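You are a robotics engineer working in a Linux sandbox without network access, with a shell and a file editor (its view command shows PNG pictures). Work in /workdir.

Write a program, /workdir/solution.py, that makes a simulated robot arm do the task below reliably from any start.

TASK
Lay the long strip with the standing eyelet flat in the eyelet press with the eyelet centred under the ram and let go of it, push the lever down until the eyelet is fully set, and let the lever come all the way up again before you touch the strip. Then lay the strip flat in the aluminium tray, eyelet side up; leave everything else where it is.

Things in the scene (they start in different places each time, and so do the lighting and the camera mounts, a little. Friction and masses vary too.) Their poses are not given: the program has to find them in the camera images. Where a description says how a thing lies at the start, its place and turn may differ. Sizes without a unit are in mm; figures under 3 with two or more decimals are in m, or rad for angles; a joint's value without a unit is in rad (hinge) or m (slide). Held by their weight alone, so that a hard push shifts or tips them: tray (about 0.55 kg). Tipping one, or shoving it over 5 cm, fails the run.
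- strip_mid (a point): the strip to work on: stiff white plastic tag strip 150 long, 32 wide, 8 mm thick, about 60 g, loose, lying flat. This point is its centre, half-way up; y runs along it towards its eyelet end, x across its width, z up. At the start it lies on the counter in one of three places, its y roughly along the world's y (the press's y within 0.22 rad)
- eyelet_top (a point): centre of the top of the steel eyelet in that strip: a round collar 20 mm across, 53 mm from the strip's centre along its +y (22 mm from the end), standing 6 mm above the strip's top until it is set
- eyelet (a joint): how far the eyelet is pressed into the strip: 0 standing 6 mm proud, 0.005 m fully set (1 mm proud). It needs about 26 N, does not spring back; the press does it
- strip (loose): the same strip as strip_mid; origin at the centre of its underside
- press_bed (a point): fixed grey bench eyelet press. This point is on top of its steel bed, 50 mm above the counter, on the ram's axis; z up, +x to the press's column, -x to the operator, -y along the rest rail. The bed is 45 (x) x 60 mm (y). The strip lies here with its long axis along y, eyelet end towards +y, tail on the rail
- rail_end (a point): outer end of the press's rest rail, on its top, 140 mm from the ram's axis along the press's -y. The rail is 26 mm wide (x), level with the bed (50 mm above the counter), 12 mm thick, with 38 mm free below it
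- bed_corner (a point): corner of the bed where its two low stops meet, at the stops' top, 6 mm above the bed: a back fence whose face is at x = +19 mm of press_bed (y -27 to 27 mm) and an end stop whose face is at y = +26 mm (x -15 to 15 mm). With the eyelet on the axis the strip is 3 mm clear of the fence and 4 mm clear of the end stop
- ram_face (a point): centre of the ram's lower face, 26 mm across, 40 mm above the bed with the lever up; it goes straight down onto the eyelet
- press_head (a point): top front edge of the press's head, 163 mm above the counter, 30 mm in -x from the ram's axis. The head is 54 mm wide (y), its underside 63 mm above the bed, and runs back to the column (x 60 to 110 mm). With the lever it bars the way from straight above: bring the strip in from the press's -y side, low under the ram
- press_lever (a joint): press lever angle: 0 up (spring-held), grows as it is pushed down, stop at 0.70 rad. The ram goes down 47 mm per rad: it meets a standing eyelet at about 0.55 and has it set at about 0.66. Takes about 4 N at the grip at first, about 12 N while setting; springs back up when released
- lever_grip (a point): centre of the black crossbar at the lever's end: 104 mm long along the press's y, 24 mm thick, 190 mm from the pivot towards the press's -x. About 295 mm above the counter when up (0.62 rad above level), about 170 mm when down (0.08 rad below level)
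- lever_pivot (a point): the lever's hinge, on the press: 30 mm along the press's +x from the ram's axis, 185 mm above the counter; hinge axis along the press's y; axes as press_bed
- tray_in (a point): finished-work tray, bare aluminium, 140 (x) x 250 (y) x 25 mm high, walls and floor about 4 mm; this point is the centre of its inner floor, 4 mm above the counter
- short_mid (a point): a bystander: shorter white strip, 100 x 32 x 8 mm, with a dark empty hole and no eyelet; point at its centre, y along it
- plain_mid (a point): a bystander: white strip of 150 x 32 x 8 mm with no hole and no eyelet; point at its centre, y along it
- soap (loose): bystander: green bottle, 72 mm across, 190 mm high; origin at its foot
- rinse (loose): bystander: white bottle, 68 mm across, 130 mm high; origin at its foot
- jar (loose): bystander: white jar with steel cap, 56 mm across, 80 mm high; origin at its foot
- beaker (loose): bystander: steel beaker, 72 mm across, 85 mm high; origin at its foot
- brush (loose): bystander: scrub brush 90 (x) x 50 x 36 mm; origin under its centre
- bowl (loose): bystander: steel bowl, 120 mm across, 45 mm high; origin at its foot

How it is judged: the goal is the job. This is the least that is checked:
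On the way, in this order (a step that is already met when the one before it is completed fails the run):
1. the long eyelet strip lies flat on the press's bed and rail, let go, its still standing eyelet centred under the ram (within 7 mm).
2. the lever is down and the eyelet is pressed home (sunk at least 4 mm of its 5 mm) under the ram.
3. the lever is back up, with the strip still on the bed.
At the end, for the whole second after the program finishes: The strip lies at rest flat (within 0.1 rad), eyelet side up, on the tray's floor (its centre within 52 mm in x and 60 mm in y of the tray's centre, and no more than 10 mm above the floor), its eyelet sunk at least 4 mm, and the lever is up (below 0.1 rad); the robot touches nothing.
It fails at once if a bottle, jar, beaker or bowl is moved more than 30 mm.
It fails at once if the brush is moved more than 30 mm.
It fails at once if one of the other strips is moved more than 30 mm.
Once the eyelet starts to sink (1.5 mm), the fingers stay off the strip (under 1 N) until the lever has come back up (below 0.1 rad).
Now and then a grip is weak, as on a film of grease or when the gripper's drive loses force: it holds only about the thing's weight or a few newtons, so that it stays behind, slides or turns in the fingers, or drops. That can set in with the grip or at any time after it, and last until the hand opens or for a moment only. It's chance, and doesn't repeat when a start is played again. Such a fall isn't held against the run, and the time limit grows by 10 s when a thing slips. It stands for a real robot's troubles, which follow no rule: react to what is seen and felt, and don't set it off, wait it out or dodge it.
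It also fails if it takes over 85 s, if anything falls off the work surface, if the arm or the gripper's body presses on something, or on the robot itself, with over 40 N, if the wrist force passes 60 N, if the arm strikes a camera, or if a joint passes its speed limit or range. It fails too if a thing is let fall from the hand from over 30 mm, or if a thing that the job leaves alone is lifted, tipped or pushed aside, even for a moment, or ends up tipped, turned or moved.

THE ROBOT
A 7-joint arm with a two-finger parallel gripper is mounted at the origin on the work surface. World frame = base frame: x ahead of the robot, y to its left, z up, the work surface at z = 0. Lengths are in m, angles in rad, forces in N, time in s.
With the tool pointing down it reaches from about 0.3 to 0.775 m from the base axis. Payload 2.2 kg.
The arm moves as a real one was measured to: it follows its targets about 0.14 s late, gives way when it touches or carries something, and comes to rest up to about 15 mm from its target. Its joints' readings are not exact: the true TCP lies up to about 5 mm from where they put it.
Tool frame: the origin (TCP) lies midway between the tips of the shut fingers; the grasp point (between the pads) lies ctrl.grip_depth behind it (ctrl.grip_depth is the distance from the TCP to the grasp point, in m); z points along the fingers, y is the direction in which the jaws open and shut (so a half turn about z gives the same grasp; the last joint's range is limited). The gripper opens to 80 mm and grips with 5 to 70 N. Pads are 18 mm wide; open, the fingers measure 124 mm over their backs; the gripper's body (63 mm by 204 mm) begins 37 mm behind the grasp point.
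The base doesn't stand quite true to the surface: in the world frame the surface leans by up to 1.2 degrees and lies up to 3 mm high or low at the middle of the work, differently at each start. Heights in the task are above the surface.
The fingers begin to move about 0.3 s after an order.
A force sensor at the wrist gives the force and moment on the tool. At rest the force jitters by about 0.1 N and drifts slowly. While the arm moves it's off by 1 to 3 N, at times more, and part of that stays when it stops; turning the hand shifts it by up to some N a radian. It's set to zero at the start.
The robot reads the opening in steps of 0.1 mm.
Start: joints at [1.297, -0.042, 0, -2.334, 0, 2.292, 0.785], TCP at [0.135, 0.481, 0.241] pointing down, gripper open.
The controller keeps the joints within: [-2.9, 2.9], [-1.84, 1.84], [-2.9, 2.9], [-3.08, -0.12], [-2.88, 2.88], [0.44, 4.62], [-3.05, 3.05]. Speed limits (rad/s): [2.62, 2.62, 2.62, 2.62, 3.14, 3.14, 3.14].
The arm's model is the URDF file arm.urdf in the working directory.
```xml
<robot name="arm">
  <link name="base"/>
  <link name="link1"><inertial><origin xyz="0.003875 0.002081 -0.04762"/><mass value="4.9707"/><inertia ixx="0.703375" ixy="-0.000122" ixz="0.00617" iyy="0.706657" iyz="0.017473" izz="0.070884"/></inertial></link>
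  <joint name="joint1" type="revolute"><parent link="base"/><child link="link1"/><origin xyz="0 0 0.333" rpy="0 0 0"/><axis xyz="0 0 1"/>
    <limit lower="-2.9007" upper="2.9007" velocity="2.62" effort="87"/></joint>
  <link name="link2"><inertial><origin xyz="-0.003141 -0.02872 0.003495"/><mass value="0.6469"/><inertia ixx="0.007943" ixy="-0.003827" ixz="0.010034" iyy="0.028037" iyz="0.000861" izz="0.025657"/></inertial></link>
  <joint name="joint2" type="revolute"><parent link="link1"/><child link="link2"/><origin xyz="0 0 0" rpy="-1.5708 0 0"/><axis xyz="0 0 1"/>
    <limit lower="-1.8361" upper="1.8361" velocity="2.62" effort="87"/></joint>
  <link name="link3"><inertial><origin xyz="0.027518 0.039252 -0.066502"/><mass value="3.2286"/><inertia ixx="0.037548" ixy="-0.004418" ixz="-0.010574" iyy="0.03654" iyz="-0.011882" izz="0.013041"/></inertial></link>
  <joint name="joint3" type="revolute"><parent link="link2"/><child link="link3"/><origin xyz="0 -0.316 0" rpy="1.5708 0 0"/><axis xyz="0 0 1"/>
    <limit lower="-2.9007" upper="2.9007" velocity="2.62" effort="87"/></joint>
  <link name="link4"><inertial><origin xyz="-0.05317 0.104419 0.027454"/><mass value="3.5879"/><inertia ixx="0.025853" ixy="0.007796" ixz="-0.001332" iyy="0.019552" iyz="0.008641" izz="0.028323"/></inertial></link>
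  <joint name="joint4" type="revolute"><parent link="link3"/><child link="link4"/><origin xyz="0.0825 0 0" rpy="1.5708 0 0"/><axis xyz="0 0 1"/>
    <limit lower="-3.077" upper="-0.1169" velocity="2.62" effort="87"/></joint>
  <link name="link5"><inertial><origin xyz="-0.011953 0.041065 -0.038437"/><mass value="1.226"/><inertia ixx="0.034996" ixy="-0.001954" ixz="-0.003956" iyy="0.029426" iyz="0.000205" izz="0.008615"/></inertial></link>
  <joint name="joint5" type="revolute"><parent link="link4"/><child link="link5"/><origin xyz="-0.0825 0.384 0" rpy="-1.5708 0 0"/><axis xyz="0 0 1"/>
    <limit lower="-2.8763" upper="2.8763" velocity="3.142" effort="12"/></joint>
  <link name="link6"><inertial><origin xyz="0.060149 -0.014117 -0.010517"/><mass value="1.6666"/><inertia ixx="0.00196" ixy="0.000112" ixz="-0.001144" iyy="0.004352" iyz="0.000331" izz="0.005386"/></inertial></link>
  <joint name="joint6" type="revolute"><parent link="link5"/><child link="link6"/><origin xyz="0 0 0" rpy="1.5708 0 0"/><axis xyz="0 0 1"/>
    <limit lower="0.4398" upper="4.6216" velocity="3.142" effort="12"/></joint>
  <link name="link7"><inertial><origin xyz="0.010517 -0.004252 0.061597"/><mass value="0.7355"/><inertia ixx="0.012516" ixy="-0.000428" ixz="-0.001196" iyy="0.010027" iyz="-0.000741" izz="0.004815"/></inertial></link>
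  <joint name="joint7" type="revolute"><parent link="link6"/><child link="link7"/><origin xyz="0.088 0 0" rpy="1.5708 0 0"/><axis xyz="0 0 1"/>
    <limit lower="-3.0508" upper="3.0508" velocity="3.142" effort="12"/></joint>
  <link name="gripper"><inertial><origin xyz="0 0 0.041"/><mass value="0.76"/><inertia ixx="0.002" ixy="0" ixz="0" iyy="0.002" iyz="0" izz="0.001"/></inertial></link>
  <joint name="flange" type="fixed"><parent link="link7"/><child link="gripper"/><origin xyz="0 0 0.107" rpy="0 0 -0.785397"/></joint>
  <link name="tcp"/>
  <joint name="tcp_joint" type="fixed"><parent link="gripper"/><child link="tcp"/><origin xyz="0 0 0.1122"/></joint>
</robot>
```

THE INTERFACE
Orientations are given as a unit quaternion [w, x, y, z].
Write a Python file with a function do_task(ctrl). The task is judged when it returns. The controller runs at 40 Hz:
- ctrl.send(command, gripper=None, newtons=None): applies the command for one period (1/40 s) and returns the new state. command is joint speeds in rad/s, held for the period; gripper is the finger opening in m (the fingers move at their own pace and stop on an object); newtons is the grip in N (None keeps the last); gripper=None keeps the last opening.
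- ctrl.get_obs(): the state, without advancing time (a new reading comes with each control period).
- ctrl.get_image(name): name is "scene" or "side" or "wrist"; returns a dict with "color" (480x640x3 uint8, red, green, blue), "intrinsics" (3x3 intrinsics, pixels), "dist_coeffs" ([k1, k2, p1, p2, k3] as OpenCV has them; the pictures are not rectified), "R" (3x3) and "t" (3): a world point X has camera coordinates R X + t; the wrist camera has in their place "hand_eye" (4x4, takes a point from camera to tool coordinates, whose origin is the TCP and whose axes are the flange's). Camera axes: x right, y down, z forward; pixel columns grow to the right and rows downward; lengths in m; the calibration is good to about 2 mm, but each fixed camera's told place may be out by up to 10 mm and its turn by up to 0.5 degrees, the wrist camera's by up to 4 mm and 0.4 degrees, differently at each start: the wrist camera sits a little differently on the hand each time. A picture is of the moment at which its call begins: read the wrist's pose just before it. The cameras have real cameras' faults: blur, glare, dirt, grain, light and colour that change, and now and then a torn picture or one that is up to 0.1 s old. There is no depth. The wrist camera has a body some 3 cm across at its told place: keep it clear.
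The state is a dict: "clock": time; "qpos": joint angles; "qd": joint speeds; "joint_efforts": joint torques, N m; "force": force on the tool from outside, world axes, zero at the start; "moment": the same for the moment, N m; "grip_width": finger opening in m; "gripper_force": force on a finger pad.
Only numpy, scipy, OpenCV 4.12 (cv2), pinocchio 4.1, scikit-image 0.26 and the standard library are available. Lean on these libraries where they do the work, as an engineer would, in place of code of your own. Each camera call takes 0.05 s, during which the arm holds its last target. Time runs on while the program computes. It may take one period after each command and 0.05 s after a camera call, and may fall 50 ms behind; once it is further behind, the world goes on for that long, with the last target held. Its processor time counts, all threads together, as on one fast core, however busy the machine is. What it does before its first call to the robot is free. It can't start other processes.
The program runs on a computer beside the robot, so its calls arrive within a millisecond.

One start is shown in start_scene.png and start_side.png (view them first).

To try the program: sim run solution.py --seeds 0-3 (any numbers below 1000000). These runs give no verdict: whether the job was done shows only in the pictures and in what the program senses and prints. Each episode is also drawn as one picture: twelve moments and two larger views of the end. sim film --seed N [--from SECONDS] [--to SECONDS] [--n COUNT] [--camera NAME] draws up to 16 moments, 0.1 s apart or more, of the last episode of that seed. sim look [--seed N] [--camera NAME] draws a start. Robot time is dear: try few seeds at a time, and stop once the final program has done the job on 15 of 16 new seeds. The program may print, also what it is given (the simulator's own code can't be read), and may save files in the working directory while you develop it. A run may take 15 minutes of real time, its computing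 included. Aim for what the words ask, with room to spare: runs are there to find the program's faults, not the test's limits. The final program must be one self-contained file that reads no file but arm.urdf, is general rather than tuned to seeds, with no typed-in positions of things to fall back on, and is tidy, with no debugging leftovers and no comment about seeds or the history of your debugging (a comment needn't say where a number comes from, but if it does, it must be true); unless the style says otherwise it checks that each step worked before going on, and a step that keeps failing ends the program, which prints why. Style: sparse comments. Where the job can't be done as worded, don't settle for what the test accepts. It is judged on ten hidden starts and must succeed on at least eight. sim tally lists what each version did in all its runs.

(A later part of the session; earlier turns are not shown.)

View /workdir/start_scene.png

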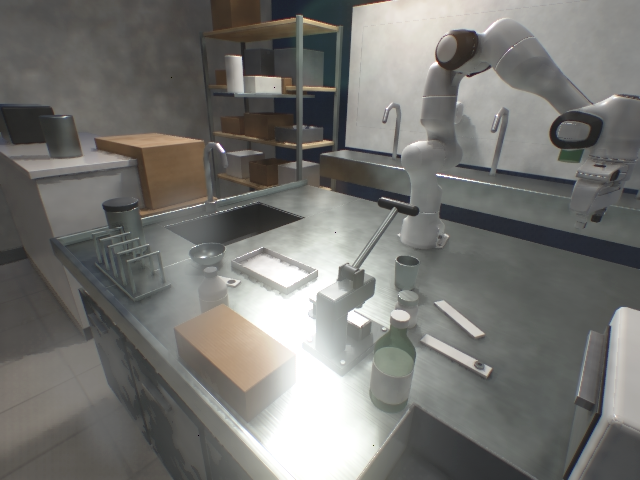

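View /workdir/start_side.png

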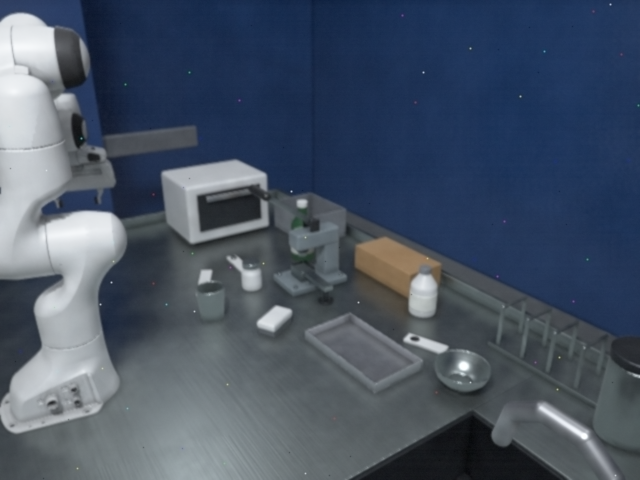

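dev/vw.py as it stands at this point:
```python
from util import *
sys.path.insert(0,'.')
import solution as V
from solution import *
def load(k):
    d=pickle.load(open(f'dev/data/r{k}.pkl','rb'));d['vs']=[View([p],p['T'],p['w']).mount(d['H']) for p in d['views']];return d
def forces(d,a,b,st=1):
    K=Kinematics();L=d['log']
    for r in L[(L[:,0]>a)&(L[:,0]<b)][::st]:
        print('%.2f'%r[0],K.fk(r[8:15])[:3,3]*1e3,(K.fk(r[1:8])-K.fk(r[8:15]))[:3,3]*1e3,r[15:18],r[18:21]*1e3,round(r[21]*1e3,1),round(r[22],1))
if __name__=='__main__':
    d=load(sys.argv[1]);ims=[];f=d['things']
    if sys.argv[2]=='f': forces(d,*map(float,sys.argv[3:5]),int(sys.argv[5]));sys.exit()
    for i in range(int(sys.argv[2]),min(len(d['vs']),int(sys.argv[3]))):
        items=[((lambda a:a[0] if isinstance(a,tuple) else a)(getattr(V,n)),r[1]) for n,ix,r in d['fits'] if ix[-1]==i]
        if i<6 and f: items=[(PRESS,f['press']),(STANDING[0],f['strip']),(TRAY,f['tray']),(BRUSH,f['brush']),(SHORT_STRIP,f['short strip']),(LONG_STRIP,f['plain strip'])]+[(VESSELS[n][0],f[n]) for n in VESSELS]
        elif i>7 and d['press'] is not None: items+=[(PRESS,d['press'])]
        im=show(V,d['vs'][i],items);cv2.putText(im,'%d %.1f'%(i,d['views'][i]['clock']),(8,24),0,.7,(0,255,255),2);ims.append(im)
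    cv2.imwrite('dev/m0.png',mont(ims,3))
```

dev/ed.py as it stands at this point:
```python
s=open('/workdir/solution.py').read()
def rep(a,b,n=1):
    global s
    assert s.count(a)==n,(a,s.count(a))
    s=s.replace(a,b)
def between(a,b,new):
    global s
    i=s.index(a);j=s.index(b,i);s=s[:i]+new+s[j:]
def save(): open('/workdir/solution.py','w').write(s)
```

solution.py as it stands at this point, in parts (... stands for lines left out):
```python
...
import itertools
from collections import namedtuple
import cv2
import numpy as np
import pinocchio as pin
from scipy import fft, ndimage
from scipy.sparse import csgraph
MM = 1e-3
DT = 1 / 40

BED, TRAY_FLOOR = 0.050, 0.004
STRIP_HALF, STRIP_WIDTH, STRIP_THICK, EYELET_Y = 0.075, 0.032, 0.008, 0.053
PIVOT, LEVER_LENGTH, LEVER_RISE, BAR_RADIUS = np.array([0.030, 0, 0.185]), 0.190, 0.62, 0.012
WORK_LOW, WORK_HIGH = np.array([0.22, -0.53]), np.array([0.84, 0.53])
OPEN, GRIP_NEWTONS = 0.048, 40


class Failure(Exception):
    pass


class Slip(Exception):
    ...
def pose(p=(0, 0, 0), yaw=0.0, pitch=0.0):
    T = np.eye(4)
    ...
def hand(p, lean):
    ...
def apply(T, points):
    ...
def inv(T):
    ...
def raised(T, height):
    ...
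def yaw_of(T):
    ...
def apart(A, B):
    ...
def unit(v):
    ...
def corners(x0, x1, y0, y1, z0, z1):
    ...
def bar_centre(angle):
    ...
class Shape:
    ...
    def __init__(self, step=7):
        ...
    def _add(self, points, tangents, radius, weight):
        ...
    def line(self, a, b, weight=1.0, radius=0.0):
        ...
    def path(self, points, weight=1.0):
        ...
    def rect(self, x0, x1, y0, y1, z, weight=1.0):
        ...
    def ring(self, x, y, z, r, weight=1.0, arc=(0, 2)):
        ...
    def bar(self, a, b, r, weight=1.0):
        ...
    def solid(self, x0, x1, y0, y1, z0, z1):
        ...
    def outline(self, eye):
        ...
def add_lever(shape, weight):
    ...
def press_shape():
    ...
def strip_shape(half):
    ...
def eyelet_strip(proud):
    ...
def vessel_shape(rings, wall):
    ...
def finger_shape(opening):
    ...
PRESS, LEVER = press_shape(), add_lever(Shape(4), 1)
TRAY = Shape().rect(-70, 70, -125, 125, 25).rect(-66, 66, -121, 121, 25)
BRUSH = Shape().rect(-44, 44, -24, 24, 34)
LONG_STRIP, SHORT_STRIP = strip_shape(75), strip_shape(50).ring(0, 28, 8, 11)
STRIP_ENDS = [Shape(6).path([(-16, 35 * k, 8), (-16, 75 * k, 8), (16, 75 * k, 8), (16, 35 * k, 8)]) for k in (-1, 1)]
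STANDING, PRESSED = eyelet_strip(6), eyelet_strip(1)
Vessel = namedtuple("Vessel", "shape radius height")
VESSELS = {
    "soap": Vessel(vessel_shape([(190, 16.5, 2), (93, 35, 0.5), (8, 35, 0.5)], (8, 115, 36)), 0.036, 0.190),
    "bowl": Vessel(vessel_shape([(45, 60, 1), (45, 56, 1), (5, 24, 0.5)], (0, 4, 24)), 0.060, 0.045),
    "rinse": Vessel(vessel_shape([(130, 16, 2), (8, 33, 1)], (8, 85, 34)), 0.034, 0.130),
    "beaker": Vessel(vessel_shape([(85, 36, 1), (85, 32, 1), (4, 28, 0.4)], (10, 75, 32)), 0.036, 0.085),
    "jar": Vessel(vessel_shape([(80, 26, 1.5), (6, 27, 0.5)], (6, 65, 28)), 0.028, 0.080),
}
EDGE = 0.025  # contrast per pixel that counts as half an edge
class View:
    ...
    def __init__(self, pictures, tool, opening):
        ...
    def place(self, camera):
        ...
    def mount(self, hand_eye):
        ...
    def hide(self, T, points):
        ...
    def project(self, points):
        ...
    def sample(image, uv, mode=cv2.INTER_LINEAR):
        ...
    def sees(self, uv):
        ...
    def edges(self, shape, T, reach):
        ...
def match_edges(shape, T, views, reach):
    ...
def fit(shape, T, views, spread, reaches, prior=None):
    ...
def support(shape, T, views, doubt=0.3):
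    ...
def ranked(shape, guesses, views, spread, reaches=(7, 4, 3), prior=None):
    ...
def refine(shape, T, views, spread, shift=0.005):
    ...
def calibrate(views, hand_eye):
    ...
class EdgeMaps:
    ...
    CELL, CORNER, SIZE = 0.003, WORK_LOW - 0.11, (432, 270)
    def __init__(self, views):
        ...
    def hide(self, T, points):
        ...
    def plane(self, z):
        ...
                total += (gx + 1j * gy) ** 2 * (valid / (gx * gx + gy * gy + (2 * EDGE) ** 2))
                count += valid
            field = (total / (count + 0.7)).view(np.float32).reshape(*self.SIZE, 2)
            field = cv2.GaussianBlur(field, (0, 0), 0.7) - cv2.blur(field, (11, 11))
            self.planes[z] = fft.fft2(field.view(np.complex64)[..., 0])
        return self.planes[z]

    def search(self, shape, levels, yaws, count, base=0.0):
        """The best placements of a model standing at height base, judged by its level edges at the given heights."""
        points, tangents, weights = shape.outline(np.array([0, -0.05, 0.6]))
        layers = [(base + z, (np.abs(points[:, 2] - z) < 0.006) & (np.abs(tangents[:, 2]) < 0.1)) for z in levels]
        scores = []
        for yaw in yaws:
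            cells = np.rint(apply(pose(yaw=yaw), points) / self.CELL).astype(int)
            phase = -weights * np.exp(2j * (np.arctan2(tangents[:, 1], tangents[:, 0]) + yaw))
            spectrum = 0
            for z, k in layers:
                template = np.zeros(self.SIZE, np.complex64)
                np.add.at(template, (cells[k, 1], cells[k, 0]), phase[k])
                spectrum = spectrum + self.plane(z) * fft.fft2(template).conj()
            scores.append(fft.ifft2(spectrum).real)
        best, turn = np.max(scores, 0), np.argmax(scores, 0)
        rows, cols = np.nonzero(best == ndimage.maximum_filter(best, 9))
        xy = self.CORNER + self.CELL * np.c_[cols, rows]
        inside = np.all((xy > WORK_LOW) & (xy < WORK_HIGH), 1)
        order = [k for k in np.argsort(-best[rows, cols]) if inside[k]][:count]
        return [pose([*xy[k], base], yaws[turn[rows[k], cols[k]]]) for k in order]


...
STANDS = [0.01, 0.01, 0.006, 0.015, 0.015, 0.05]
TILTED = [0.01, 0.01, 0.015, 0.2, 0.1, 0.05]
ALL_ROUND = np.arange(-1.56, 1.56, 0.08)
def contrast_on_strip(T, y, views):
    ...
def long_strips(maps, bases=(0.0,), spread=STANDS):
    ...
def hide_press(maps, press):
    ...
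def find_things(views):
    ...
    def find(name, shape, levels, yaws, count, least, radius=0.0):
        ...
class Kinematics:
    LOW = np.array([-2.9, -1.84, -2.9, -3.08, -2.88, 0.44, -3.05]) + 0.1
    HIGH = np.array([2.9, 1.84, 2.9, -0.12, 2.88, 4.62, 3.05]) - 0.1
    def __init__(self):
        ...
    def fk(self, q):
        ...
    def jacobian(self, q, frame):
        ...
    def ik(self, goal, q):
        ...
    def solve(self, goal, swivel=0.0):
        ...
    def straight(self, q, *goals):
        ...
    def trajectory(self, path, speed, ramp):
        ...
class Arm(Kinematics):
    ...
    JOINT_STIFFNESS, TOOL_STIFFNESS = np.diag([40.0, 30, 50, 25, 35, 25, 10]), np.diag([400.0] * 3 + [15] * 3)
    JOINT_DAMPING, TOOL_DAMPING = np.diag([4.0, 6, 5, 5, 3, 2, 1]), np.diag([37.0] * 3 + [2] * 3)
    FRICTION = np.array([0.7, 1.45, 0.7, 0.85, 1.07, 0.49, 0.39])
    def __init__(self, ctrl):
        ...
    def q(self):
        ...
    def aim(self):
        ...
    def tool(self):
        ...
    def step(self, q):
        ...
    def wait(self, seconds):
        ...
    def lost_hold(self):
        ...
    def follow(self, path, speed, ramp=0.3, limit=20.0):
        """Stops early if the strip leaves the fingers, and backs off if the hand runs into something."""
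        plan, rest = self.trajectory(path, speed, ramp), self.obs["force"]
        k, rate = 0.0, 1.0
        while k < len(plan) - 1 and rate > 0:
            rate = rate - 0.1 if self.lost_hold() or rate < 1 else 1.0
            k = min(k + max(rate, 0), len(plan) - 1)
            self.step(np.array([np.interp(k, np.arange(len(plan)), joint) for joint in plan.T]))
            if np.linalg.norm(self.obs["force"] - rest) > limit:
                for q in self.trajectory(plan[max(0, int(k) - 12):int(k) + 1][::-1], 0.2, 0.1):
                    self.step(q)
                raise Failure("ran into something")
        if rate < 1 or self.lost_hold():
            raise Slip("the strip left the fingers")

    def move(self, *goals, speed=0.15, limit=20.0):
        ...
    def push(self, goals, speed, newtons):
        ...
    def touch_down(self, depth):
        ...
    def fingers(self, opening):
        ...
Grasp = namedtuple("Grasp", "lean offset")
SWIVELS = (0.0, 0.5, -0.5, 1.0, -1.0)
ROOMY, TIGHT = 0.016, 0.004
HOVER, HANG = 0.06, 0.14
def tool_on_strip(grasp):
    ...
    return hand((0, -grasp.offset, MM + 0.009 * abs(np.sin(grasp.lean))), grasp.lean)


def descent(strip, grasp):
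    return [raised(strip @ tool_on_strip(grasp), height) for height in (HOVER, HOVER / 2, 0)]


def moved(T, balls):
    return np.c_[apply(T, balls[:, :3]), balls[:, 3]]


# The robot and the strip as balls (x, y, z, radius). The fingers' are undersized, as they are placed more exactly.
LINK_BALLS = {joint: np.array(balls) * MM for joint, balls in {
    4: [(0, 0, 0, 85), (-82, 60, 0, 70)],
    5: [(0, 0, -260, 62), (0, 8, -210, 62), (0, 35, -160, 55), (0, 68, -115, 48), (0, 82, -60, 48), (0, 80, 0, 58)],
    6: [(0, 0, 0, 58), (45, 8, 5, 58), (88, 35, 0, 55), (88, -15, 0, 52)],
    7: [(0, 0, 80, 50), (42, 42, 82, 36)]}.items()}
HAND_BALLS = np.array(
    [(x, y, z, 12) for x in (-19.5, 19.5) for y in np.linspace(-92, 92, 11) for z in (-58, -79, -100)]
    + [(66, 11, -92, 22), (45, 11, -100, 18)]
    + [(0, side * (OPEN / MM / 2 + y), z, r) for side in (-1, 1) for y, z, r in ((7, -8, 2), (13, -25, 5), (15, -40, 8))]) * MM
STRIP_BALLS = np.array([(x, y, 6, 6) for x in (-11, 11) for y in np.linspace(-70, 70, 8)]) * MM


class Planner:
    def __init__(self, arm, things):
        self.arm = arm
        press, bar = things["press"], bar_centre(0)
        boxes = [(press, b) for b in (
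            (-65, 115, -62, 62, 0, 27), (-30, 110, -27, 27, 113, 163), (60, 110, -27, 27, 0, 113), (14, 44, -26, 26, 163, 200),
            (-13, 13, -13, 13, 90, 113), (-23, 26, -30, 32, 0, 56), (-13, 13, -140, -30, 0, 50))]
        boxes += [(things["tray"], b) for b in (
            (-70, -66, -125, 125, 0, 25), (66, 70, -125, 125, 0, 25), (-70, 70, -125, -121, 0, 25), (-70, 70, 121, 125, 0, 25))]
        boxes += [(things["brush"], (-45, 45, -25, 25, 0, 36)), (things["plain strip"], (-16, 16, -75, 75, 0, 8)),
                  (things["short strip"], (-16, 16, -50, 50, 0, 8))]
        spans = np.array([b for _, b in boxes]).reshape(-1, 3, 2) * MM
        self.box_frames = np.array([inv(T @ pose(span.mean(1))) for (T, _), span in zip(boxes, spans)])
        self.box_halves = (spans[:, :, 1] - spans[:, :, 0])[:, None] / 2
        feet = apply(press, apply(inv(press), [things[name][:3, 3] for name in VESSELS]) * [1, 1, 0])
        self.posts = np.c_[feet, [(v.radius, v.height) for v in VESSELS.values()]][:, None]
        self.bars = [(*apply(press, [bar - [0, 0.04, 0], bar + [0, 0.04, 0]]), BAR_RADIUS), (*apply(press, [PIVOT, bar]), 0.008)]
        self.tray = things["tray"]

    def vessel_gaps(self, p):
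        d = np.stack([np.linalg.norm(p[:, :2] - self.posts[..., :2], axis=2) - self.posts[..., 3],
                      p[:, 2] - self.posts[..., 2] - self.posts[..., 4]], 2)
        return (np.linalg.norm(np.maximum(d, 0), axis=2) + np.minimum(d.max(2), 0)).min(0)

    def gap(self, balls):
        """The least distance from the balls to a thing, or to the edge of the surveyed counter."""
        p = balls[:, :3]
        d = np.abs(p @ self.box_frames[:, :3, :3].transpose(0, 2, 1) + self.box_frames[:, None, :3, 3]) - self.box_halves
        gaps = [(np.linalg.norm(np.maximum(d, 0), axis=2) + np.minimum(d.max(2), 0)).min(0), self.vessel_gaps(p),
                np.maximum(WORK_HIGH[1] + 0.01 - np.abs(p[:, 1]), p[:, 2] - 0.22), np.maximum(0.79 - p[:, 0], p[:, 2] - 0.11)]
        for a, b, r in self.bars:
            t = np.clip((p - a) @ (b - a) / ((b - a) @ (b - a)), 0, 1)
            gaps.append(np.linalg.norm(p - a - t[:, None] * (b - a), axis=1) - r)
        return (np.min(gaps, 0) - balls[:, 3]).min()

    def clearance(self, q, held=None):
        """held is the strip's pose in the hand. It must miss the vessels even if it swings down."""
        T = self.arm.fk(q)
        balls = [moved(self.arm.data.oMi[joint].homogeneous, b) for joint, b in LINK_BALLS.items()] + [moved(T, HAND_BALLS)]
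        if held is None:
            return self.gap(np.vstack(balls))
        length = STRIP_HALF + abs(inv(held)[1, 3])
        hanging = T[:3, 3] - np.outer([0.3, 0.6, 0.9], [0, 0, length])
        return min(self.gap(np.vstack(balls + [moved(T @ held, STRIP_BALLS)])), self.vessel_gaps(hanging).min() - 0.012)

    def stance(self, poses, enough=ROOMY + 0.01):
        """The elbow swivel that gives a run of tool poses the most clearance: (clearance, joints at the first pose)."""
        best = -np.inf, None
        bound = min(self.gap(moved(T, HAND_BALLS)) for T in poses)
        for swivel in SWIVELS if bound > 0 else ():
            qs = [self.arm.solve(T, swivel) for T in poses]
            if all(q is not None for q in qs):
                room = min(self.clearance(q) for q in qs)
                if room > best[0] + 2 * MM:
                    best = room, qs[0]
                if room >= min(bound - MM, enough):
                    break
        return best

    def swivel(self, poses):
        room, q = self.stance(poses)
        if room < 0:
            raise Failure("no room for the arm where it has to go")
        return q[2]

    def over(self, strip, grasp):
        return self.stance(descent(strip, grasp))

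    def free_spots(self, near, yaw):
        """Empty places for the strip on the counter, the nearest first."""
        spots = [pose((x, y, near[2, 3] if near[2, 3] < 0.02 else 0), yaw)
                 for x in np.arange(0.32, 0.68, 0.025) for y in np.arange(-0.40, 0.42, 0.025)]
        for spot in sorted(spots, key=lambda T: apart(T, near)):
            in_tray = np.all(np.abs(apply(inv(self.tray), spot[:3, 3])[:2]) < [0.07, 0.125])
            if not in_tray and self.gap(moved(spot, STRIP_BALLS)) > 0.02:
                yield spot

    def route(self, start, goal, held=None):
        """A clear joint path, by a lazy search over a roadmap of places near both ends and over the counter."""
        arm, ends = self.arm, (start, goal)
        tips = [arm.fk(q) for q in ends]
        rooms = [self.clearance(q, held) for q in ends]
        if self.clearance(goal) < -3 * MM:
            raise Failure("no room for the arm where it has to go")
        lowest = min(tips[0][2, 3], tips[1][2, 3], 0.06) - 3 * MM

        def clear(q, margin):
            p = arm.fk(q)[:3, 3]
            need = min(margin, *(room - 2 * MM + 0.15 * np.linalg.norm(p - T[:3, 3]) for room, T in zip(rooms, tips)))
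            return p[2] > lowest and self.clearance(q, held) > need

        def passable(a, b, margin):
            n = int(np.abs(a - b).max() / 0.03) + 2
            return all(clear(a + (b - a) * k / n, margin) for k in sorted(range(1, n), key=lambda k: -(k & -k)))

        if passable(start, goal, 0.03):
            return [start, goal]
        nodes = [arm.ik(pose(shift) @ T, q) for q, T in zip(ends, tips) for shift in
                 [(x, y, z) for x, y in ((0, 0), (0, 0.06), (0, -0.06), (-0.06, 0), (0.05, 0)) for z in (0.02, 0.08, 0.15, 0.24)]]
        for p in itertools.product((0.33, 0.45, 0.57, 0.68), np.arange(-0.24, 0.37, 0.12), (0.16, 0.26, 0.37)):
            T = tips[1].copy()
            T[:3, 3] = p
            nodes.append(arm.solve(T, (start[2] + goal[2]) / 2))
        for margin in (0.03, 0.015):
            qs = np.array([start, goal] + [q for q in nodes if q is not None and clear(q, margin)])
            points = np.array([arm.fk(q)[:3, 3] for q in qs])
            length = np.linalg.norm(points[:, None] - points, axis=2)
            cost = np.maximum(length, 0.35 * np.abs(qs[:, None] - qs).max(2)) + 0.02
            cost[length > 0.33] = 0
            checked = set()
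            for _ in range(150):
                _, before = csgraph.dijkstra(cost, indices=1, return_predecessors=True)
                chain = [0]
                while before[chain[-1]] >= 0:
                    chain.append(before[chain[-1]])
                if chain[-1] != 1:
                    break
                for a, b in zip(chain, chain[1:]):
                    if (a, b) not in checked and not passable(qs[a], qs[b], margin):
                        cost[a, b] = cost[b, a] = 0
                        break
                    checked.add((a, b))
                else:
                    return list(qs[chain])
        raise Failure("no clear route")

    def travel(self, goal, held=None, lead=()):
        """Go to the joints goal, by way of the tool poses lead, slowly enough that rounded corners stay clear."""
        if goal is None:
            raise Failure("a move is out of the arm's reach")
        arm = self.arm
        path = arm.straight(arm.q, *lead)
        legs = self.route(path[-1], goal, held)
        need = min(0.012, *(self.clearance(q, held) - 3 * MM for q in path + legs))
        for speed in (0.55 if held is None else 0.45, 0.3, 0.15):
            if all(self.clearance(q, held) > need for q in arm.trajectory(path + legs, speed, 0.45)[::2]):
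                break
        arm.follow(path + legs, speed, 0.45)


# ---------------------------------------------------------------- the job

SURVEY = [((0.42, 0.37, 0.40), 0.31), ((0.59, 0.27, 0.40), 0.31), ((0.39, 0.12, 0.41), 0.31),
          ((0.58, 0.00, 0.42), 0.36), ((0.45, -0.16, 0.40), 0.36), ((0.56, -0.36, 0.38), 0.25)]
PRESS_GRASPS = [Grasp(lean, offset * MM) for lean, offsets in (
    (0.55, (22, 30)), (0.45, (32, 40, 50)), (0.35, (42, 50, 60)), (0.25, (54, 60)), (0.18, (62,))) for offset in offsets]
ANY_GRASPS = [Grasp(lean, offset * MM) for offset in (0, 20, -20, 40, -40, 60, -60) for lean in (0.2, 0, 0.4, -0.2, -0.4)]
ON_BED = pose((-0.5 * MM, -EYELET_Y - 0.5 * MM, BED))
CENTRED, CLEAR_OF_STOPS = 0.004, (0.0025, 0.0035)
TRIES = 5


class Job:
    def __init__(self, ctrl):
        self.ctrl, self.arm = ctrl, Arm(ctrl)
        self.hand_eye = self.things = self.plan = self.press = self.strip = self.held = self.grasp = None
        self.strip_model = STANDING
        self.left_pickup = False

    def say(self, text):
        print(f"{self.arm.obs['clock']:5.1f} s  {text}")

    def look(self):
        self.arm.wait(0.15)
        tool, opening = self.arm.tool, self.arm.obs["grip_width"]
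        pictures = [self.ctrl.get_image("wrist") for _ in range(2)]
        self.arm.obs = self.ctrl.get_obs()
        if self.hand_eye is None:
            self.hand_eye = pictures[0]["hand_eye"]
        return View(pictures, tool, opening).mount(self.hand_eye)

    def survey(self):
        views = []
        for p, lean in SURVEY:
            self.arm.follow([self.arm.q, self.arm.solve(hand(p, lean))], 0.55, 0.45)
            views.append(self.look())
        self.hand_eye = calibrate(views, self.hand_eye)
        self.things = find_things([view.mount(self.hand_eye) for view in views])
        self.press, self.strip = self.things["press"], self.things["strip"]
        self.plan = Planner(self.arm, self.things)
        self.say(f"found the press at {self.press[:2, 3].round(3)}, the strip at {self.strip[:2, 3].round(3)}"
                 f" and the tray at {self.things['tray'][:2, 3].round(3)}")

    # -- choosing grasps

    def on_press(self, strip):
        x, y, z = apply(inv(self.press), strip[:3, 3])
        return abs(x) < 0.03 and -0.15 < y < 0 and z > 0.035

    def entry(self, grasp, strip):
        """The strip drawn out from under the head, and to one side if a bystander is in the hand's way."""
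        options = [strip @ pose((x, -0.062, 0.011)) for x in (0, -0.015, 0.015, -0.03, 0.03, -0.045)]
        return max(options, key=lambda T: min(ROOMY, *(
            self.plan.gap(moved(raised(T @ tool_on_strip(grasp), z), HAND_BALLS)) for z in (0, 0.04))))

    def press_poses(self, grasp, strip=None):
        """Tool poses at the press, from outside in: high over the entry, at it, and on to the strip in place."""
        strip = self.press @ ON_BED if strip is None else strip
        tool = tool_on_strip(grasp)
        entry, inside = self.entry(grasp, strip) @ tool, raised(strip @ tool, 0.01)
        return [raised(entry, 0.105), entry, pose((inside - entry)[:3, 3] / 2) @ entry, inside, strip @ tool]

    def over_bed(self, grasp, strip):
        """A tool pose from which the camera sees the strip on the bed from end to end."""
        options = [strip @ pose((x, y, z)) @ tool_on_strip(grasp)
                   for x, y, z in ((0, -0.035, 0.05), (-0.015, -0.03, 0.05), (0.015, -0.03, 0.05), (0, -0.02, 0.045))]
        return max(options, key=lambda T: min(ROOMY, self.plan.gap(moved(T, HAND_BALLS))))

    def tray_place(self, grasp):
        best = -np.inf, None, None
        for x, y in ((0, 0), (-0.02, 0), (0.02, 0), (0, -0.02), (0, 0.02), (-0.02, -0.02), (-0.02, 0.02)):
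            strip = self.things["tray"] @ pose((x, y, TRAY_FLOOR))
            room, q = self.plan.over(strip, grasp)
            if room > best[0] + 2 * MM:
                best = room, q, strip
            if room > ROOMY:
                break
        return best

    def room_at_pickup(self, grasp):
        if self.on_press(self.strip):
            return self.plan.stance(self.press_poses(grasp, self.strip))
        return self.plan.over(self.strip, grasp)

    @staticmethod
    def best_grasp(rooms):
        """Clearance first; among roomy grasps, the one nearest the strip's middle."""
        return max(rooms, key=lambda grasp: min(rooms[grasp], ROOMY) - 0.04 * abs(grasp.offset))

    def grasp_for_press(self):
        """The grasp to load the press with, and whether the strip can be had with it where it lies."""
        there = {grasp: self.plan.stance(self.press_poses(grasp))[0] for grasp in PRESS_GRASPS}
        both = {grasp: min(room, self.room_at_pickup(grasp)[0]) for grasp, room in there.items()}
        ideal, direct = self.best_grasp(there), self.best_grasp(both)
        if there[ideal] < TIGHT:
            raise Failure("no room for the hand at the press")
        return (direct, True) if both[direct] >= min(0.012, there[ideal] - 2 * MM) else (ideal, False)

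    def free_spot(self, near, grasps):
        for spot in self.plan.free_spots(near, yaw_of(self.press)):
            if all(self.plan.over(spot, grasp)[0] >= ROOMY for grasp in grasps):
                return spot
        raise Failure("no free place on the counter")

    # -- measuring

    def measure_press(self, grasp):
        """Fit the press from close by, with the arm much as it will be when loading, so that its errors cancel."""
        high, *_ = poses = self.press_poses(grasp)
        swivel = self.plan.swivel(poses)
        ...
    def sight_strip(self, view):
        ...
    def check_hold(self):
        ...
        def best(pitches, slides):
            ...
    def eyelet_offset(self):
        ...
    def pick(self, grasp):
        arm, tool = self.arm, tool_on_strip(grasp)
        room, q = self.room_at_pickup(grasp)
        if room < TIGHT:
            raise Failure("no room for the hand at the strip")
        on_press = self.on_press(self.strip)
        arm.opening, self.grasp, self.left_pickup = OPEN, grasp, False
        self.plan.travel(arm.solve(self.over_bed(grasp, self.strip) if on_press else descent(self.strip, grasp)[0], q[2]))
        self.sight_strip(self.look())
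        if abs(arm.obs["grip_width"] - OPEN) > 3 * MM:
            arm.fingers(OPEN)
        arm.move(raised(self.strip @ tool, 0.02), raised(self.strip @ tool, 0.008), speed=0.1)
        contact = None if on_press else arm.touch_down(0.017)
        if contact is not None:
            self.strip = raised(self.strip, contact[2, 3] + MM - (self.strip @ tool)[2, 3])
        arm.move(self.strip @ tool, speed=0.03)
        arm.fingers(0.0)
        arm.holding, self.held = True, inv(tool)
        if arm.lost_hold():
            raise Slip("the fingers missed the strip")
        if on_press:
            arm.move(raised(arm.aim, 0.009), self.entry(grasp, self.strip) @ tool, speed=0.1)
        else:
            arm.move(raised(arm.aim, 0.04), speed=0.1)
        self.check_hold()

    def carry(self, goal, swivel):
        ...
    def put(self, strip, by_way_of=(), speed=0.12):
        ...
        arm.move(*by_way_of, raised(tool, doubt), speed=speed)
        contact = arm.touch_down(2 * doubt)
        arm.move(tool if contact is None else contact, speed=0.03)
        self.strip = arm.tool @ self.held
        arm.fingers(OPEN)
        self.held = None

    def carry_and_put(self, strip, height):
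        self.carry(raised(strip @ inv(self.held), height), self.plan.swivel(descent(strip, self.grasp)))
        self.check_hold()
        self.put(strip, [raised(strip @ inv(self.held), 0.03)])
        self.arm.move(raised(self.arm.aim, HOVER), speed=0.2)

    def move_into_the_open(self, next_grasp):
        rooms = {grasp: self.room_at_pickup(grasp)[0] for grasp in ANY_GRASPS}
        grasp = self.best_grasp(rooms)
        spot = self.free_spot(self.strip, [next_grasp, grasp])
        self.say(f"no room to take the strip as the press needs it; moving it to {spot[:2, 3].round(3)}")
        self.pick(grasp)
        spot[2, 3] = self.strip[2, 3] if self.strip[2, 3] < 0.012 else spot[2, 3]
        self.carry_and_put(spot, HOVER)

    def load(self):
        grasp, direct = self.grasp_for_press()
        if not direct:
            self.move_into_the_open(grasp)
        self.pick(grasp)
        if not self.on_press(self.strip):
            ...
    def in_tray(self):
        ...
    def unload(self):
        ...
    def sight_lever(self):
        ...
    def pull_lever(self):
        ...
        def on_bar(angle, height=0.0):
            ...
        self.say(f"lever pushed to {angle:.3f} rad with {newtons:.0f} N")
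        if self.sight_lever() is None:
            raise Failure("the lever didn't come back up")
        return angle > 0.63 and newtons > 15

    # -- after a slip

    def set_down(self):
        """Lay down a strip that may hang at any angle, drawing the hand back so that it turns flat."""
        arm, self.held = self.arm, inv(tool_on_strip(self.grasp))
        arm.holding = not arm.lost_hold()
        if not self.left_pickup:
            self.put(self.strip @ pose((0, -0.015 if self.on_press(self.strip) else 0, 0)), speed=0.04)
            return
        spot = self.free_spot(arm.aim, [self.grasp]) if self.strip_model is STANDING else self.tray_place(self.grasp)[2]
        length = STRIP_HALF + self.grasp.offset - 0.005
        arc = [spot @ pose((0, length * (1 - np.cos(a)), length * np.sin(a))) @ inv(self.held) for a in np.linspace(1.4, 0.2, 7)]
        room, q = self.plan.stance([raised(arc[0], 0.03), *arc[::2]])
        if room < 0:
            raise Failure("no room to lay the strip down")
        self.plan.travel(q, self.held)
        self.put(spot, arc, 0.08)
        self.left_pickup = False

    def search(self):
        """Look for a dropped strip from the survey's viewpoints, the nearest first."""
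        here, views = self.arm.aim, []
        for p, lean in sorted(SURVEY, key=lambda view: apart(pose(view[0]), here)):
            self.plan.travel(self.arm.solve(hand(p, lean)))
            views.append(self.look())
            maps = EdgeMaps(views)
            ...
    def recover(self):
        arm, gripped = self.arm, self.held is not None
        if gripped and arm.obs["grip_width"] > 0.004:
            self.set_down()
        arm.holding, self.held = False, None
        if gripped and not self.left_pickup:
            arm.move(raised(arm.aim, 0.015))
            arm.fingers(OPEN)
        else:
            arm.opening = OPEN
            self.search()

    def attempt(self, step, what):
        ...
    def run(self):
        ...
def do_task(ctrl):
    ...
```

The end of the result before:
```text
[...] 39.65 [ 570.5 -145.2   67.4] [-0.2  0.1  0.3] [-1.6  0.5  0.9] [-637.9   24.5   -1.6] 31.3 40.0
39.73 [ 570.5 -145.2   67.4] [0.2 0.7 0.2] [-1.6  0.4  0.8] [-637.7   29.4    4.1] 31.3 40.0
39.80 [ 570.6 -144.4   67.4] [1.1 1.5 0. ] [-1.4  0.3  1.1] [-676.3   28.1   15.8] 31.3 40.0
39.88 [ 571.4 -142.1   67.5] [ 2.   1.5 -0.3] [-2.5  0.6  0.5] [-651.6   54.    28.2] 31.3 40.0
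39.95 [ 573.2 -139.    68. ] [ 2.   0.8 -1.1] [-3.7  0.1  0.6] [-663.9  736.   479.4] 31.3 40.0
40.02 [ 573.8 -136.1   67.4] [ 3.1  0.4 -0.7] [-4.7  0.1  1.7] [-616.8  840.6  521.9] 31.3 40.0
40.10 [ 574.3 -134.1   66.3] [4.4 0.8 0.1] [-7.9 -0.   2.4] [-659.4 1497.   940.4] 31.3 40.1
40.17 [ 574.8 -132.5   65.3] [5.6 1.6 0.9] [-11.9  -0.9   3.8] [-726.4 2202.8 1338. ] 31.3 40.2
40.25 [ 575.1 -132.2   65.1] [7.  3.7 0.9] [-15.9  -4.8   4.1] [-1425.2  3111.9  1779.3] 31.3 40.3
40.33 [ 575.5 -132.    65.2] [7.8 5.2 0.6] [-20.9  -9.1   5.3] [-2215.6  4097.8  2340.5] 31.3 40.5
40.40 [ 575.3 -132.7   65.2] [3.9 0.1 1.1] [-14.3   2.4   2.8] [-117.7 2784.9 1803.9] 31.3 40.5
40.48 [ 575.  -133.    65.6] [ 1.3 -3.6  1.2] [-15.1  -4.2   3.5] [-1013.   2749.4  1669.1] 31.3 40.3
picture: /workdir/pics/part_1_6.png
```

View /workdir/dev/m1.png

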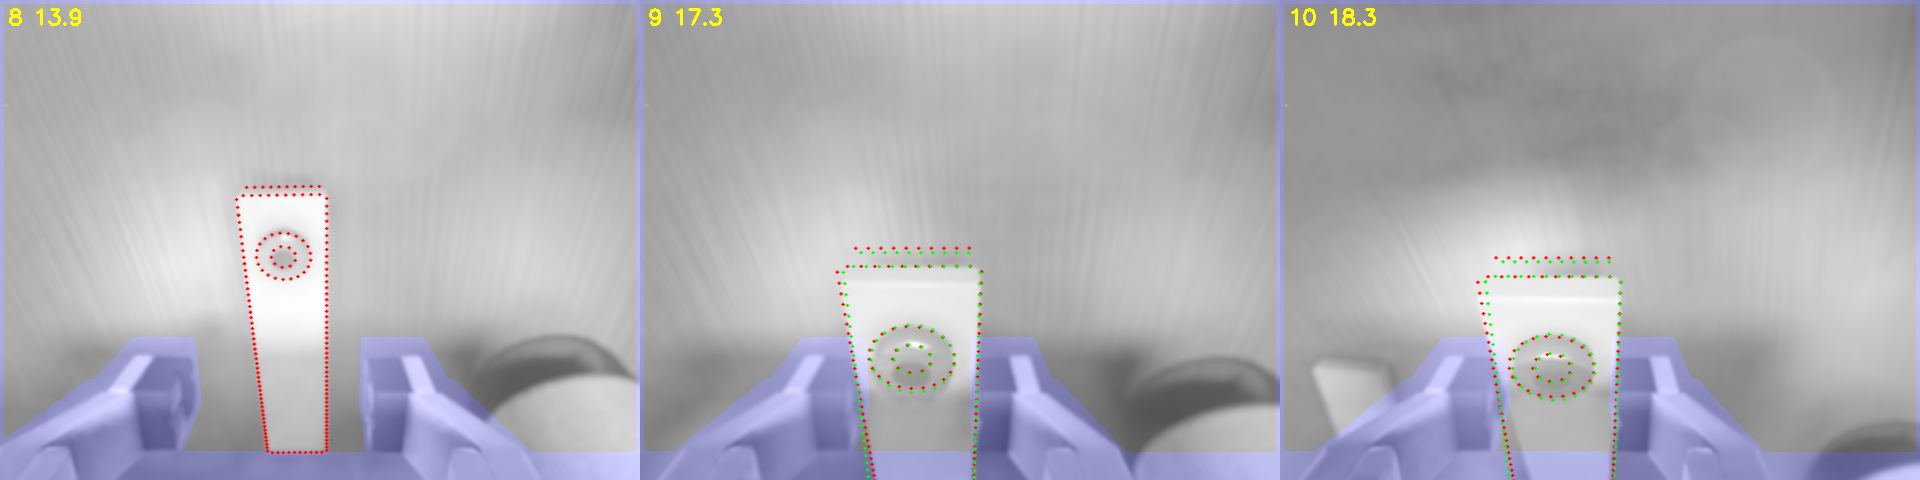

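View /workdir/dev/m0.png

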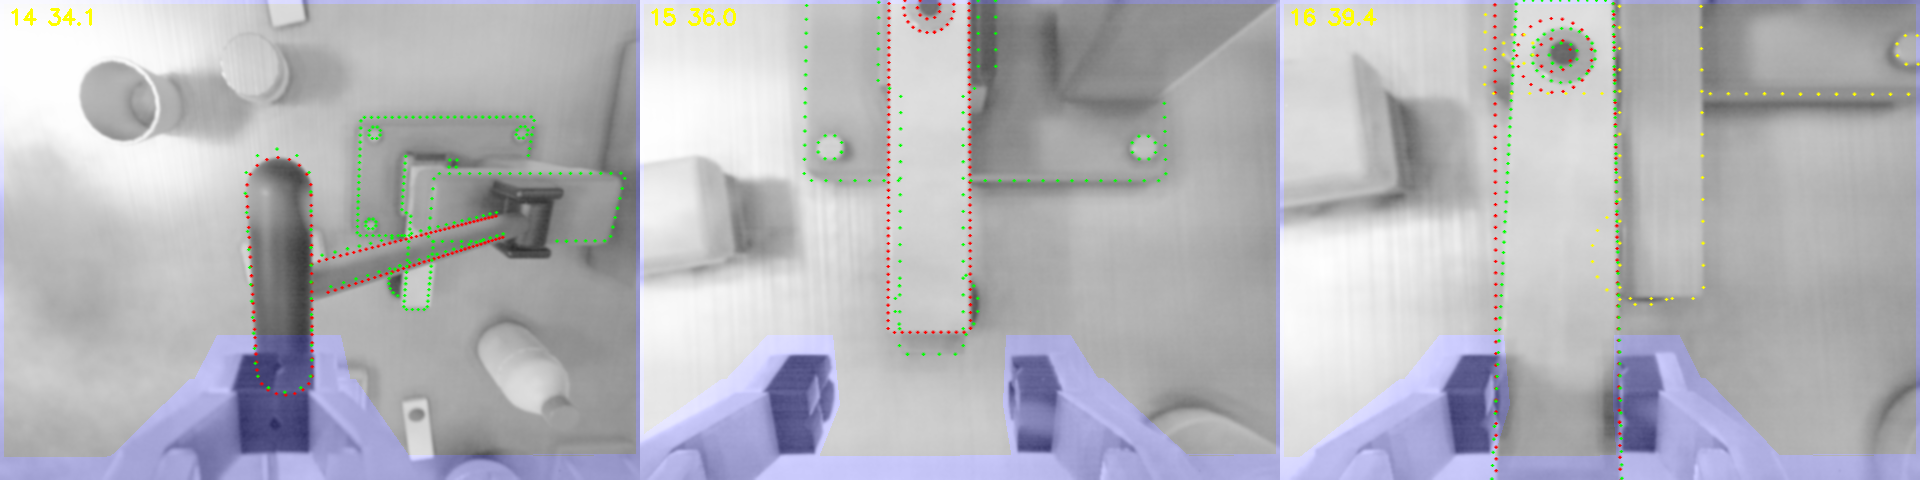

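```bash
cd /workdir; python3 dev/vw.py 2 f 17.2 18.4 4; python3 - <<'E'
import sys;sys.path.insert(0,'dev')
from ed import *
rep("OPEN, GRIP_NEWTONS = 0.048, 40","OPEN, GRIP_NEWTONS = 0.048, 60")
rep('''                raise Failure("ran into something")''','''                raise Slip("the strip caught on something") if self.holding else Failure("ran into something")''')
rep('''def moved(T, balls):''','''def sweep(strip, grasp):
    """Tool poses that lay a dangling strip flat: an arc about its low end."""
    side, length = np.copysign(1, grasp.offset), STRIP_HALF + abs(grasp.offset) - 0.005
    arc = [strip @ pose((0, side * length * (1 - np.cos(a)), length * np.sin(a))) @ tool_on_strip(grasp)
           for a in np.linspace(1.4, 0.2, 7)]
    return [raised(arc[0], 0.03)] + arc


def moved(T, balls):''')
between('    def free_spot(self, near, grasps)','    # -- measuring','''    def free_spot(self, near, poses_at):
        for spot in self.plan.free_spots(near, yaw_of(self.press)):
            if all(self.plan.stance(poses)[0] >= ROOMY for poses in poses_at(spot)):
                return spot
        raise Failure("no free place on the counter")

''')
rep("spot = self.free_spot(self.strip, [next_grasp, grasp])","spot = self.free_spot(self.strip, lambda T: (descent(T, next_grasp), descent(T, grasp)))")
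between('    def carry_and_put','    def load','''    def carry_and_put(self, strip, height):
        self.carry(raised(strip @ inv(self.held), height), self.plan.swivel(descent(strip, self.grasp)))
        if height <= HOVER:
            self.strip, self.in_transit = strip, False
        self.check_hold()
        self.put(strip, [raised(strip @ inv(self.held), 0.03)])
        self.arm.move(raised(self.arm.aim, HOVER), speed=0.2)

    def move_into_the_open(self, next_grasp):
        grasp = self.best_grasp({grasp: self.room_at_pickup(grasp)[0] for grasp in ANY_GRASPS})
        spot = self.free_spot(self.strip, lambda T: (descent(T, next_grasp), descent(T, grasp)))
        self.say(f"no room to take the strip as the press needs it; moving it to {spot[:2, 3].round(3)}")
        self.pick(grasp)
        self.carry_and_put(spot, HOVER)

''')
rep("spots = [pose((x, y, near[2, 3] if near[2, 3] < 0.02 else 0), yaw)","spots = [pose((x, y, self.counter_height(x, y)), yaw)")
rep('''    def vessel_gaps''','''    def counter_height(self, x, y):
        return self.counter @ [x, y, 1]

    def vessel_gaps''')
rep('''        feet = apply(press, apply(inv(press), [things[name][:3, 3] for name in VESSELS]) * [1, 1, 0])
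        self.posts = np.c_[feet, [(v.radius, v.height) for v in VESSELS.values()]][:, None]
''','''        feet = np.array([things[name][:3, 3] for name in ("press", "press", "tray", "brush", "plain strip", "short strip")])
        slope = np.linalg.solve(np.cov(feet[:, :2].T) + 0.002 * np.eye(2), np.cov(feet.T)[:2, 2])
        self.counter = np.r_[slope, press[2, 3] - slope @ press[:2, 3]]
        self.posts = np.array([[(*things[name][:2, 3], self.counter_height(*things[name][:2, 3]), v.radius, v.height)]
                               for name, v in VESSELS.items()])
''')
rep('''("press", "press", "tray",''','''("press", "tray",''')
between('    def set_down','    def search','''    def set_down(self):
        """Lay down a strip that has turned or slid in the fingers: where it was, or else where there is room."""
        arm, grasp = self.arm, self.grasp
        arm.holding, self.held = not arm.lost_hold(), inv(tool_on_strip(grasp))
        if not self.in_transit and not self.on_press(self.strip):
            return self.put(self.strip, speed=0.05)
        if not self.in_transit:
            high, entry, *_ = self.press_poses(grasp, self.strip)
            self.in_transit = True
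            arm.move(entry, high, speed=0.1)
        spot = self.tray_place(grasp)[2] if self.strip_model is PRESSED else None
        if spot is None or self.plan.stance(sweep(spot, grasp))[0] < TIGHT:
            spot = self.free_spot(arm.aim, lambda T: (descent(T, grasp), sweep(T, grasp)))
        above, *arc = poses = sweep(spot, grasp)
        self.plan.travel(arm.solve(above, self.plan.swivel(poses)), self.held)
        self.strip, self.in_transit = spot, False
        self.put(spot, arc, 0.08)

''')
import ed
ed.s=ed.s.replace('left_pickup','in_transit')
rep('''            arm.move(raised(arm.aim, 0.015))
            arm.fingers(OPEN)
''','''            arm.move(raised(arm.aim, 0.015))
            arm.fingers(OPEN)
            if not self.on_press(self.strip):
                arm.move(raised(self.strip @ tool_on_strip(self.grasp), HOVER))
''')
save()
E
cat > dev/inject.py <<'E'

# development only: eases the commanded grip for a moment at a chosen point, to exercise the recovery
_PLAN = dict(PLAN)
_state = dict(picks=0, t0=None, until=-1)
_pick2, _step2, _survey = Job.pick, Arm.step, Job.survey
def _pk2(self, g):
    _state['picks'] += 1; _state['t0'] = None; _state['job'] = self; _pick2(self, g)
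Job.pick = _pk2
def _st2(self, q):
    global GRIP_NEWTONS
    t = self.obs['clock']
    if self.holding and _state['t0'] is None: _state['t0'] = t
    e = _PLAN.get(_state['picks'])
    if e and self.holding and t - _state['t0'] > e[0]:
        print('      >>> easing', round(t, 1), e); _state['until'] = t + e[1]; _state['N'] = e[2]; del _PLAN[_state['picks']]
    GRIP_NEWTONS = _state['N'] if t < _state['until'] else 60
    _step2(self, q)
Arm.step = _st2
E
cat > dev/inj.sh <<'E'
#!/bin/bash
cd /workdir; (cat solution.py dev/hook.py; echo "PLAN=$2"; cat dev/inject.py) > dev/try.py
sim run dev/try.py --seeds $1 > dev/last.txt; grep -v "^ *marks.*hold\|fit PRESS \|fit LEVER" dev/last.txt
python3 - <<'P'
import re,os
for s,t in re.findall(r'seed (\d+): (?:(?!\nseed).)*?tag (\d+)',open('dev/last.txt').read(),re.S):
    if os.path.exists(f'dev/data/r_{t}.pkl'): os.rename(f'dev/data/r_{t}.pkl',f'dev/data/r{s}.pkl'); os.system(f'cp dev/data/r{s}.pkl dev/data/keep_{s}_$(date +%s).pkl')
P
E
chmod +x dev/inj.sh; dev/inj.sh 6 "{1:(3.0,0.3,5),3:(0.2,0.5,5)}"; dev/inj.sh 2 "{1:(1.3,0.3,5)}"
```

```text
17.21 [633.2 321.7  49.7] [-0.1  0.5 -0. ] [-0.2  0.6 -1. ] [353.1 -19.   -1.1] 31.5 40.0
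17.49 [633.2 321.8  49.7] [-0.1  0.4  0. ] [ 0.1  0.1 -1.3] [346.7  -5.3  -6.5] 31.5 40.0
17.59 [633.2 322.1  50.2] [-0.3  0.9  1.7] [ 1.1 -0.1 -1.5] [316.8 -43.5   7.8] 31.5 40.0
17.69 [631.7 326.5  55.4] [-1.   5.   3.4] [ 0.5 -2.4 -1.4] [122.8 -73.7  30.9] 31.5 40.0
17.79 [626.2 345.   65.3] [-2.7 10.3  1.2] [ 1.2 -3.4 -1. ] [  39.1 -191.8   51.5] 31.8 12.6
17.89 [614.1 377.5  72.1] [-1.9  8.5 -2.2] [-0.6 -0.8  0.8] [405.9 -34.   -6.9] 31.2 40.0
17.99 [603.2 404.2  71.4] [ 0.7  0.9 -1.2] [-2.2  2.6  0.2] [717.5 130.5 -57. ] 31.2 40.0
18.09 [601.  411.3  68.7] [ 0.6 -1.2  1.5] [-0.   2.  -1.1] [570.4 -36.2 -15.7] 31.2 40.0
18.19 [602.6 409.5  69.4] [-1.1  0.8  0.8] [ 1.3 -1.1 -0.4] [ 198.2 -109.5   17.7] 31.2 40.0
18.29 [602.4 410.7  70.8] [-0.9 -0.4 -0.6] [0.5 0.6 0.1] [327.5 -65.   11.2] 31.2 40.0
seed 6: ran (60.95 s, 3.65 s of it while the program computed)
  peaks (forces smoothed over 0.04 s; joint_speed as a share of its limit): {'wrist_N': 26.04, 'joint_speed': 0.54}
  printed:
      7.3 s  found the press at [0.606 0.01 ], the strip at [0.651 0.234] and the tray at [ 0.473 -0.356]
     11.1 s  pick Grasp(lean=0.35, offset=0.042) room 27
                marks 0.63        fit STANDING [8] 0.58 [1.6 2.7 2.1 0.4 0.1 6.1]
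     16.7 s    picked w=31.1
          >>> easing 18.8 (3.0, 0.3, 5)
     19.0 s  the strip has moved in the fingers
     25.6 s  pick Grasp(lean=0.55, offset=0.022) room 18
                marks 0.53        fit STANDING [11] 0.53 [-0.6  5.7 -0.  -0.   0.1  0.2]
     30.0 s    picked w=30.9
                marks 0.56        fit STANDING [15] 0.55 [-0.7  0.2  0.   0.3 -0.   0.7]
     36.3 s  strip on the bed, eyelet [-0.4 -0.9] mm from the ram's axis
     46.1 s  lever pushed to 0.679 rad with 24 N
     46.3 s  pick Grasp(lean=0.35, offset=0.042) room 16
                marks 0.63        fit PRESSED [18] 0.54 [ 0.2 -0.3 -0.   0.2 -0.1  1.1]
          >>> easing 50.5 (0.2, 0.5, 5)
     51.6 s  the strip has moved in the fingers
                marks 0.63        fit PRESSED [20] 0.52 [ -6.5   0.7  -0.    0.7   0.1 -23.5]
     59.6 s  strip at [-6. 20.] mm from the tray's centre
     59.6 s  done
    tag 66639 steps 53.9
seed 6 drawn, picture: /workdir/pics/film_31_6.png
1 run
seed 2: ran (56.27 s, 3.57 s of it while the program computed)
  peaks (forces smoothed over 0.04 s; joint_speed as a share of its limit): {'wrist_N': 24.79, 'joint_speed': 0.57}
  printed:
      7.3 s  found the press at [0.63  0.088], the strip at [0.63  0.281] and the tray at [ 0.365 -0.358]
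     11.2 s  no room to take the strip as the press needs it; moving it to [0.595 0.375]
     11.2 s  pick Grasp(lean=-0.2, offset=-0.04) room 20
                marks 0.44        fit STANDING [8] 0.49 [-0.6 -1.6  2.7 -0.1 -0.  16. ]
     17.2 s    picked w=31.2
          >>> easing 17.5 (1.3, 0.3, 5)
     21.2 s  pick Grasp(lean=0.55, offset=0.022) room 23
                marks 0.56        fit STANDING [11] 0.46 [-1.5  3.3 -3.3 -0.1 -0.1 -3.4]
     26.4 s    picked w=31.1
                marks 0.53        fit STANDING [15] 0.45 [-0.4 -0.3  0.1  0.4 -0.1  0.2]
     33.9 s  strip on the bed, eyelet [-0.3 -0.9] mm from the ram's axis
     43.6 s  lever pushed to 0.659 rad with 24 N
     43.9 s  pick Grasp(lean=0.35, offset=0.042) room 16
                marks 0.50        fit PRESSED [18] 0.44 [ 0.  -0.5  0.1  0.3 -0.  -0.5]
     49.1 s    picked w=31.2
                marks 0.45        fit PRESSED [21] 0.42 [ 3.9 -1.1 -0.8 -0.2 -0.  14.7]
     54.9 s  strip at [ 4. 19.] mm from the tray's centre
     54.9 s  done
    tag 58398 steps 49.2
seed 2 drawn, picture: /workdir/pics/film_32_2.png
1 run
```

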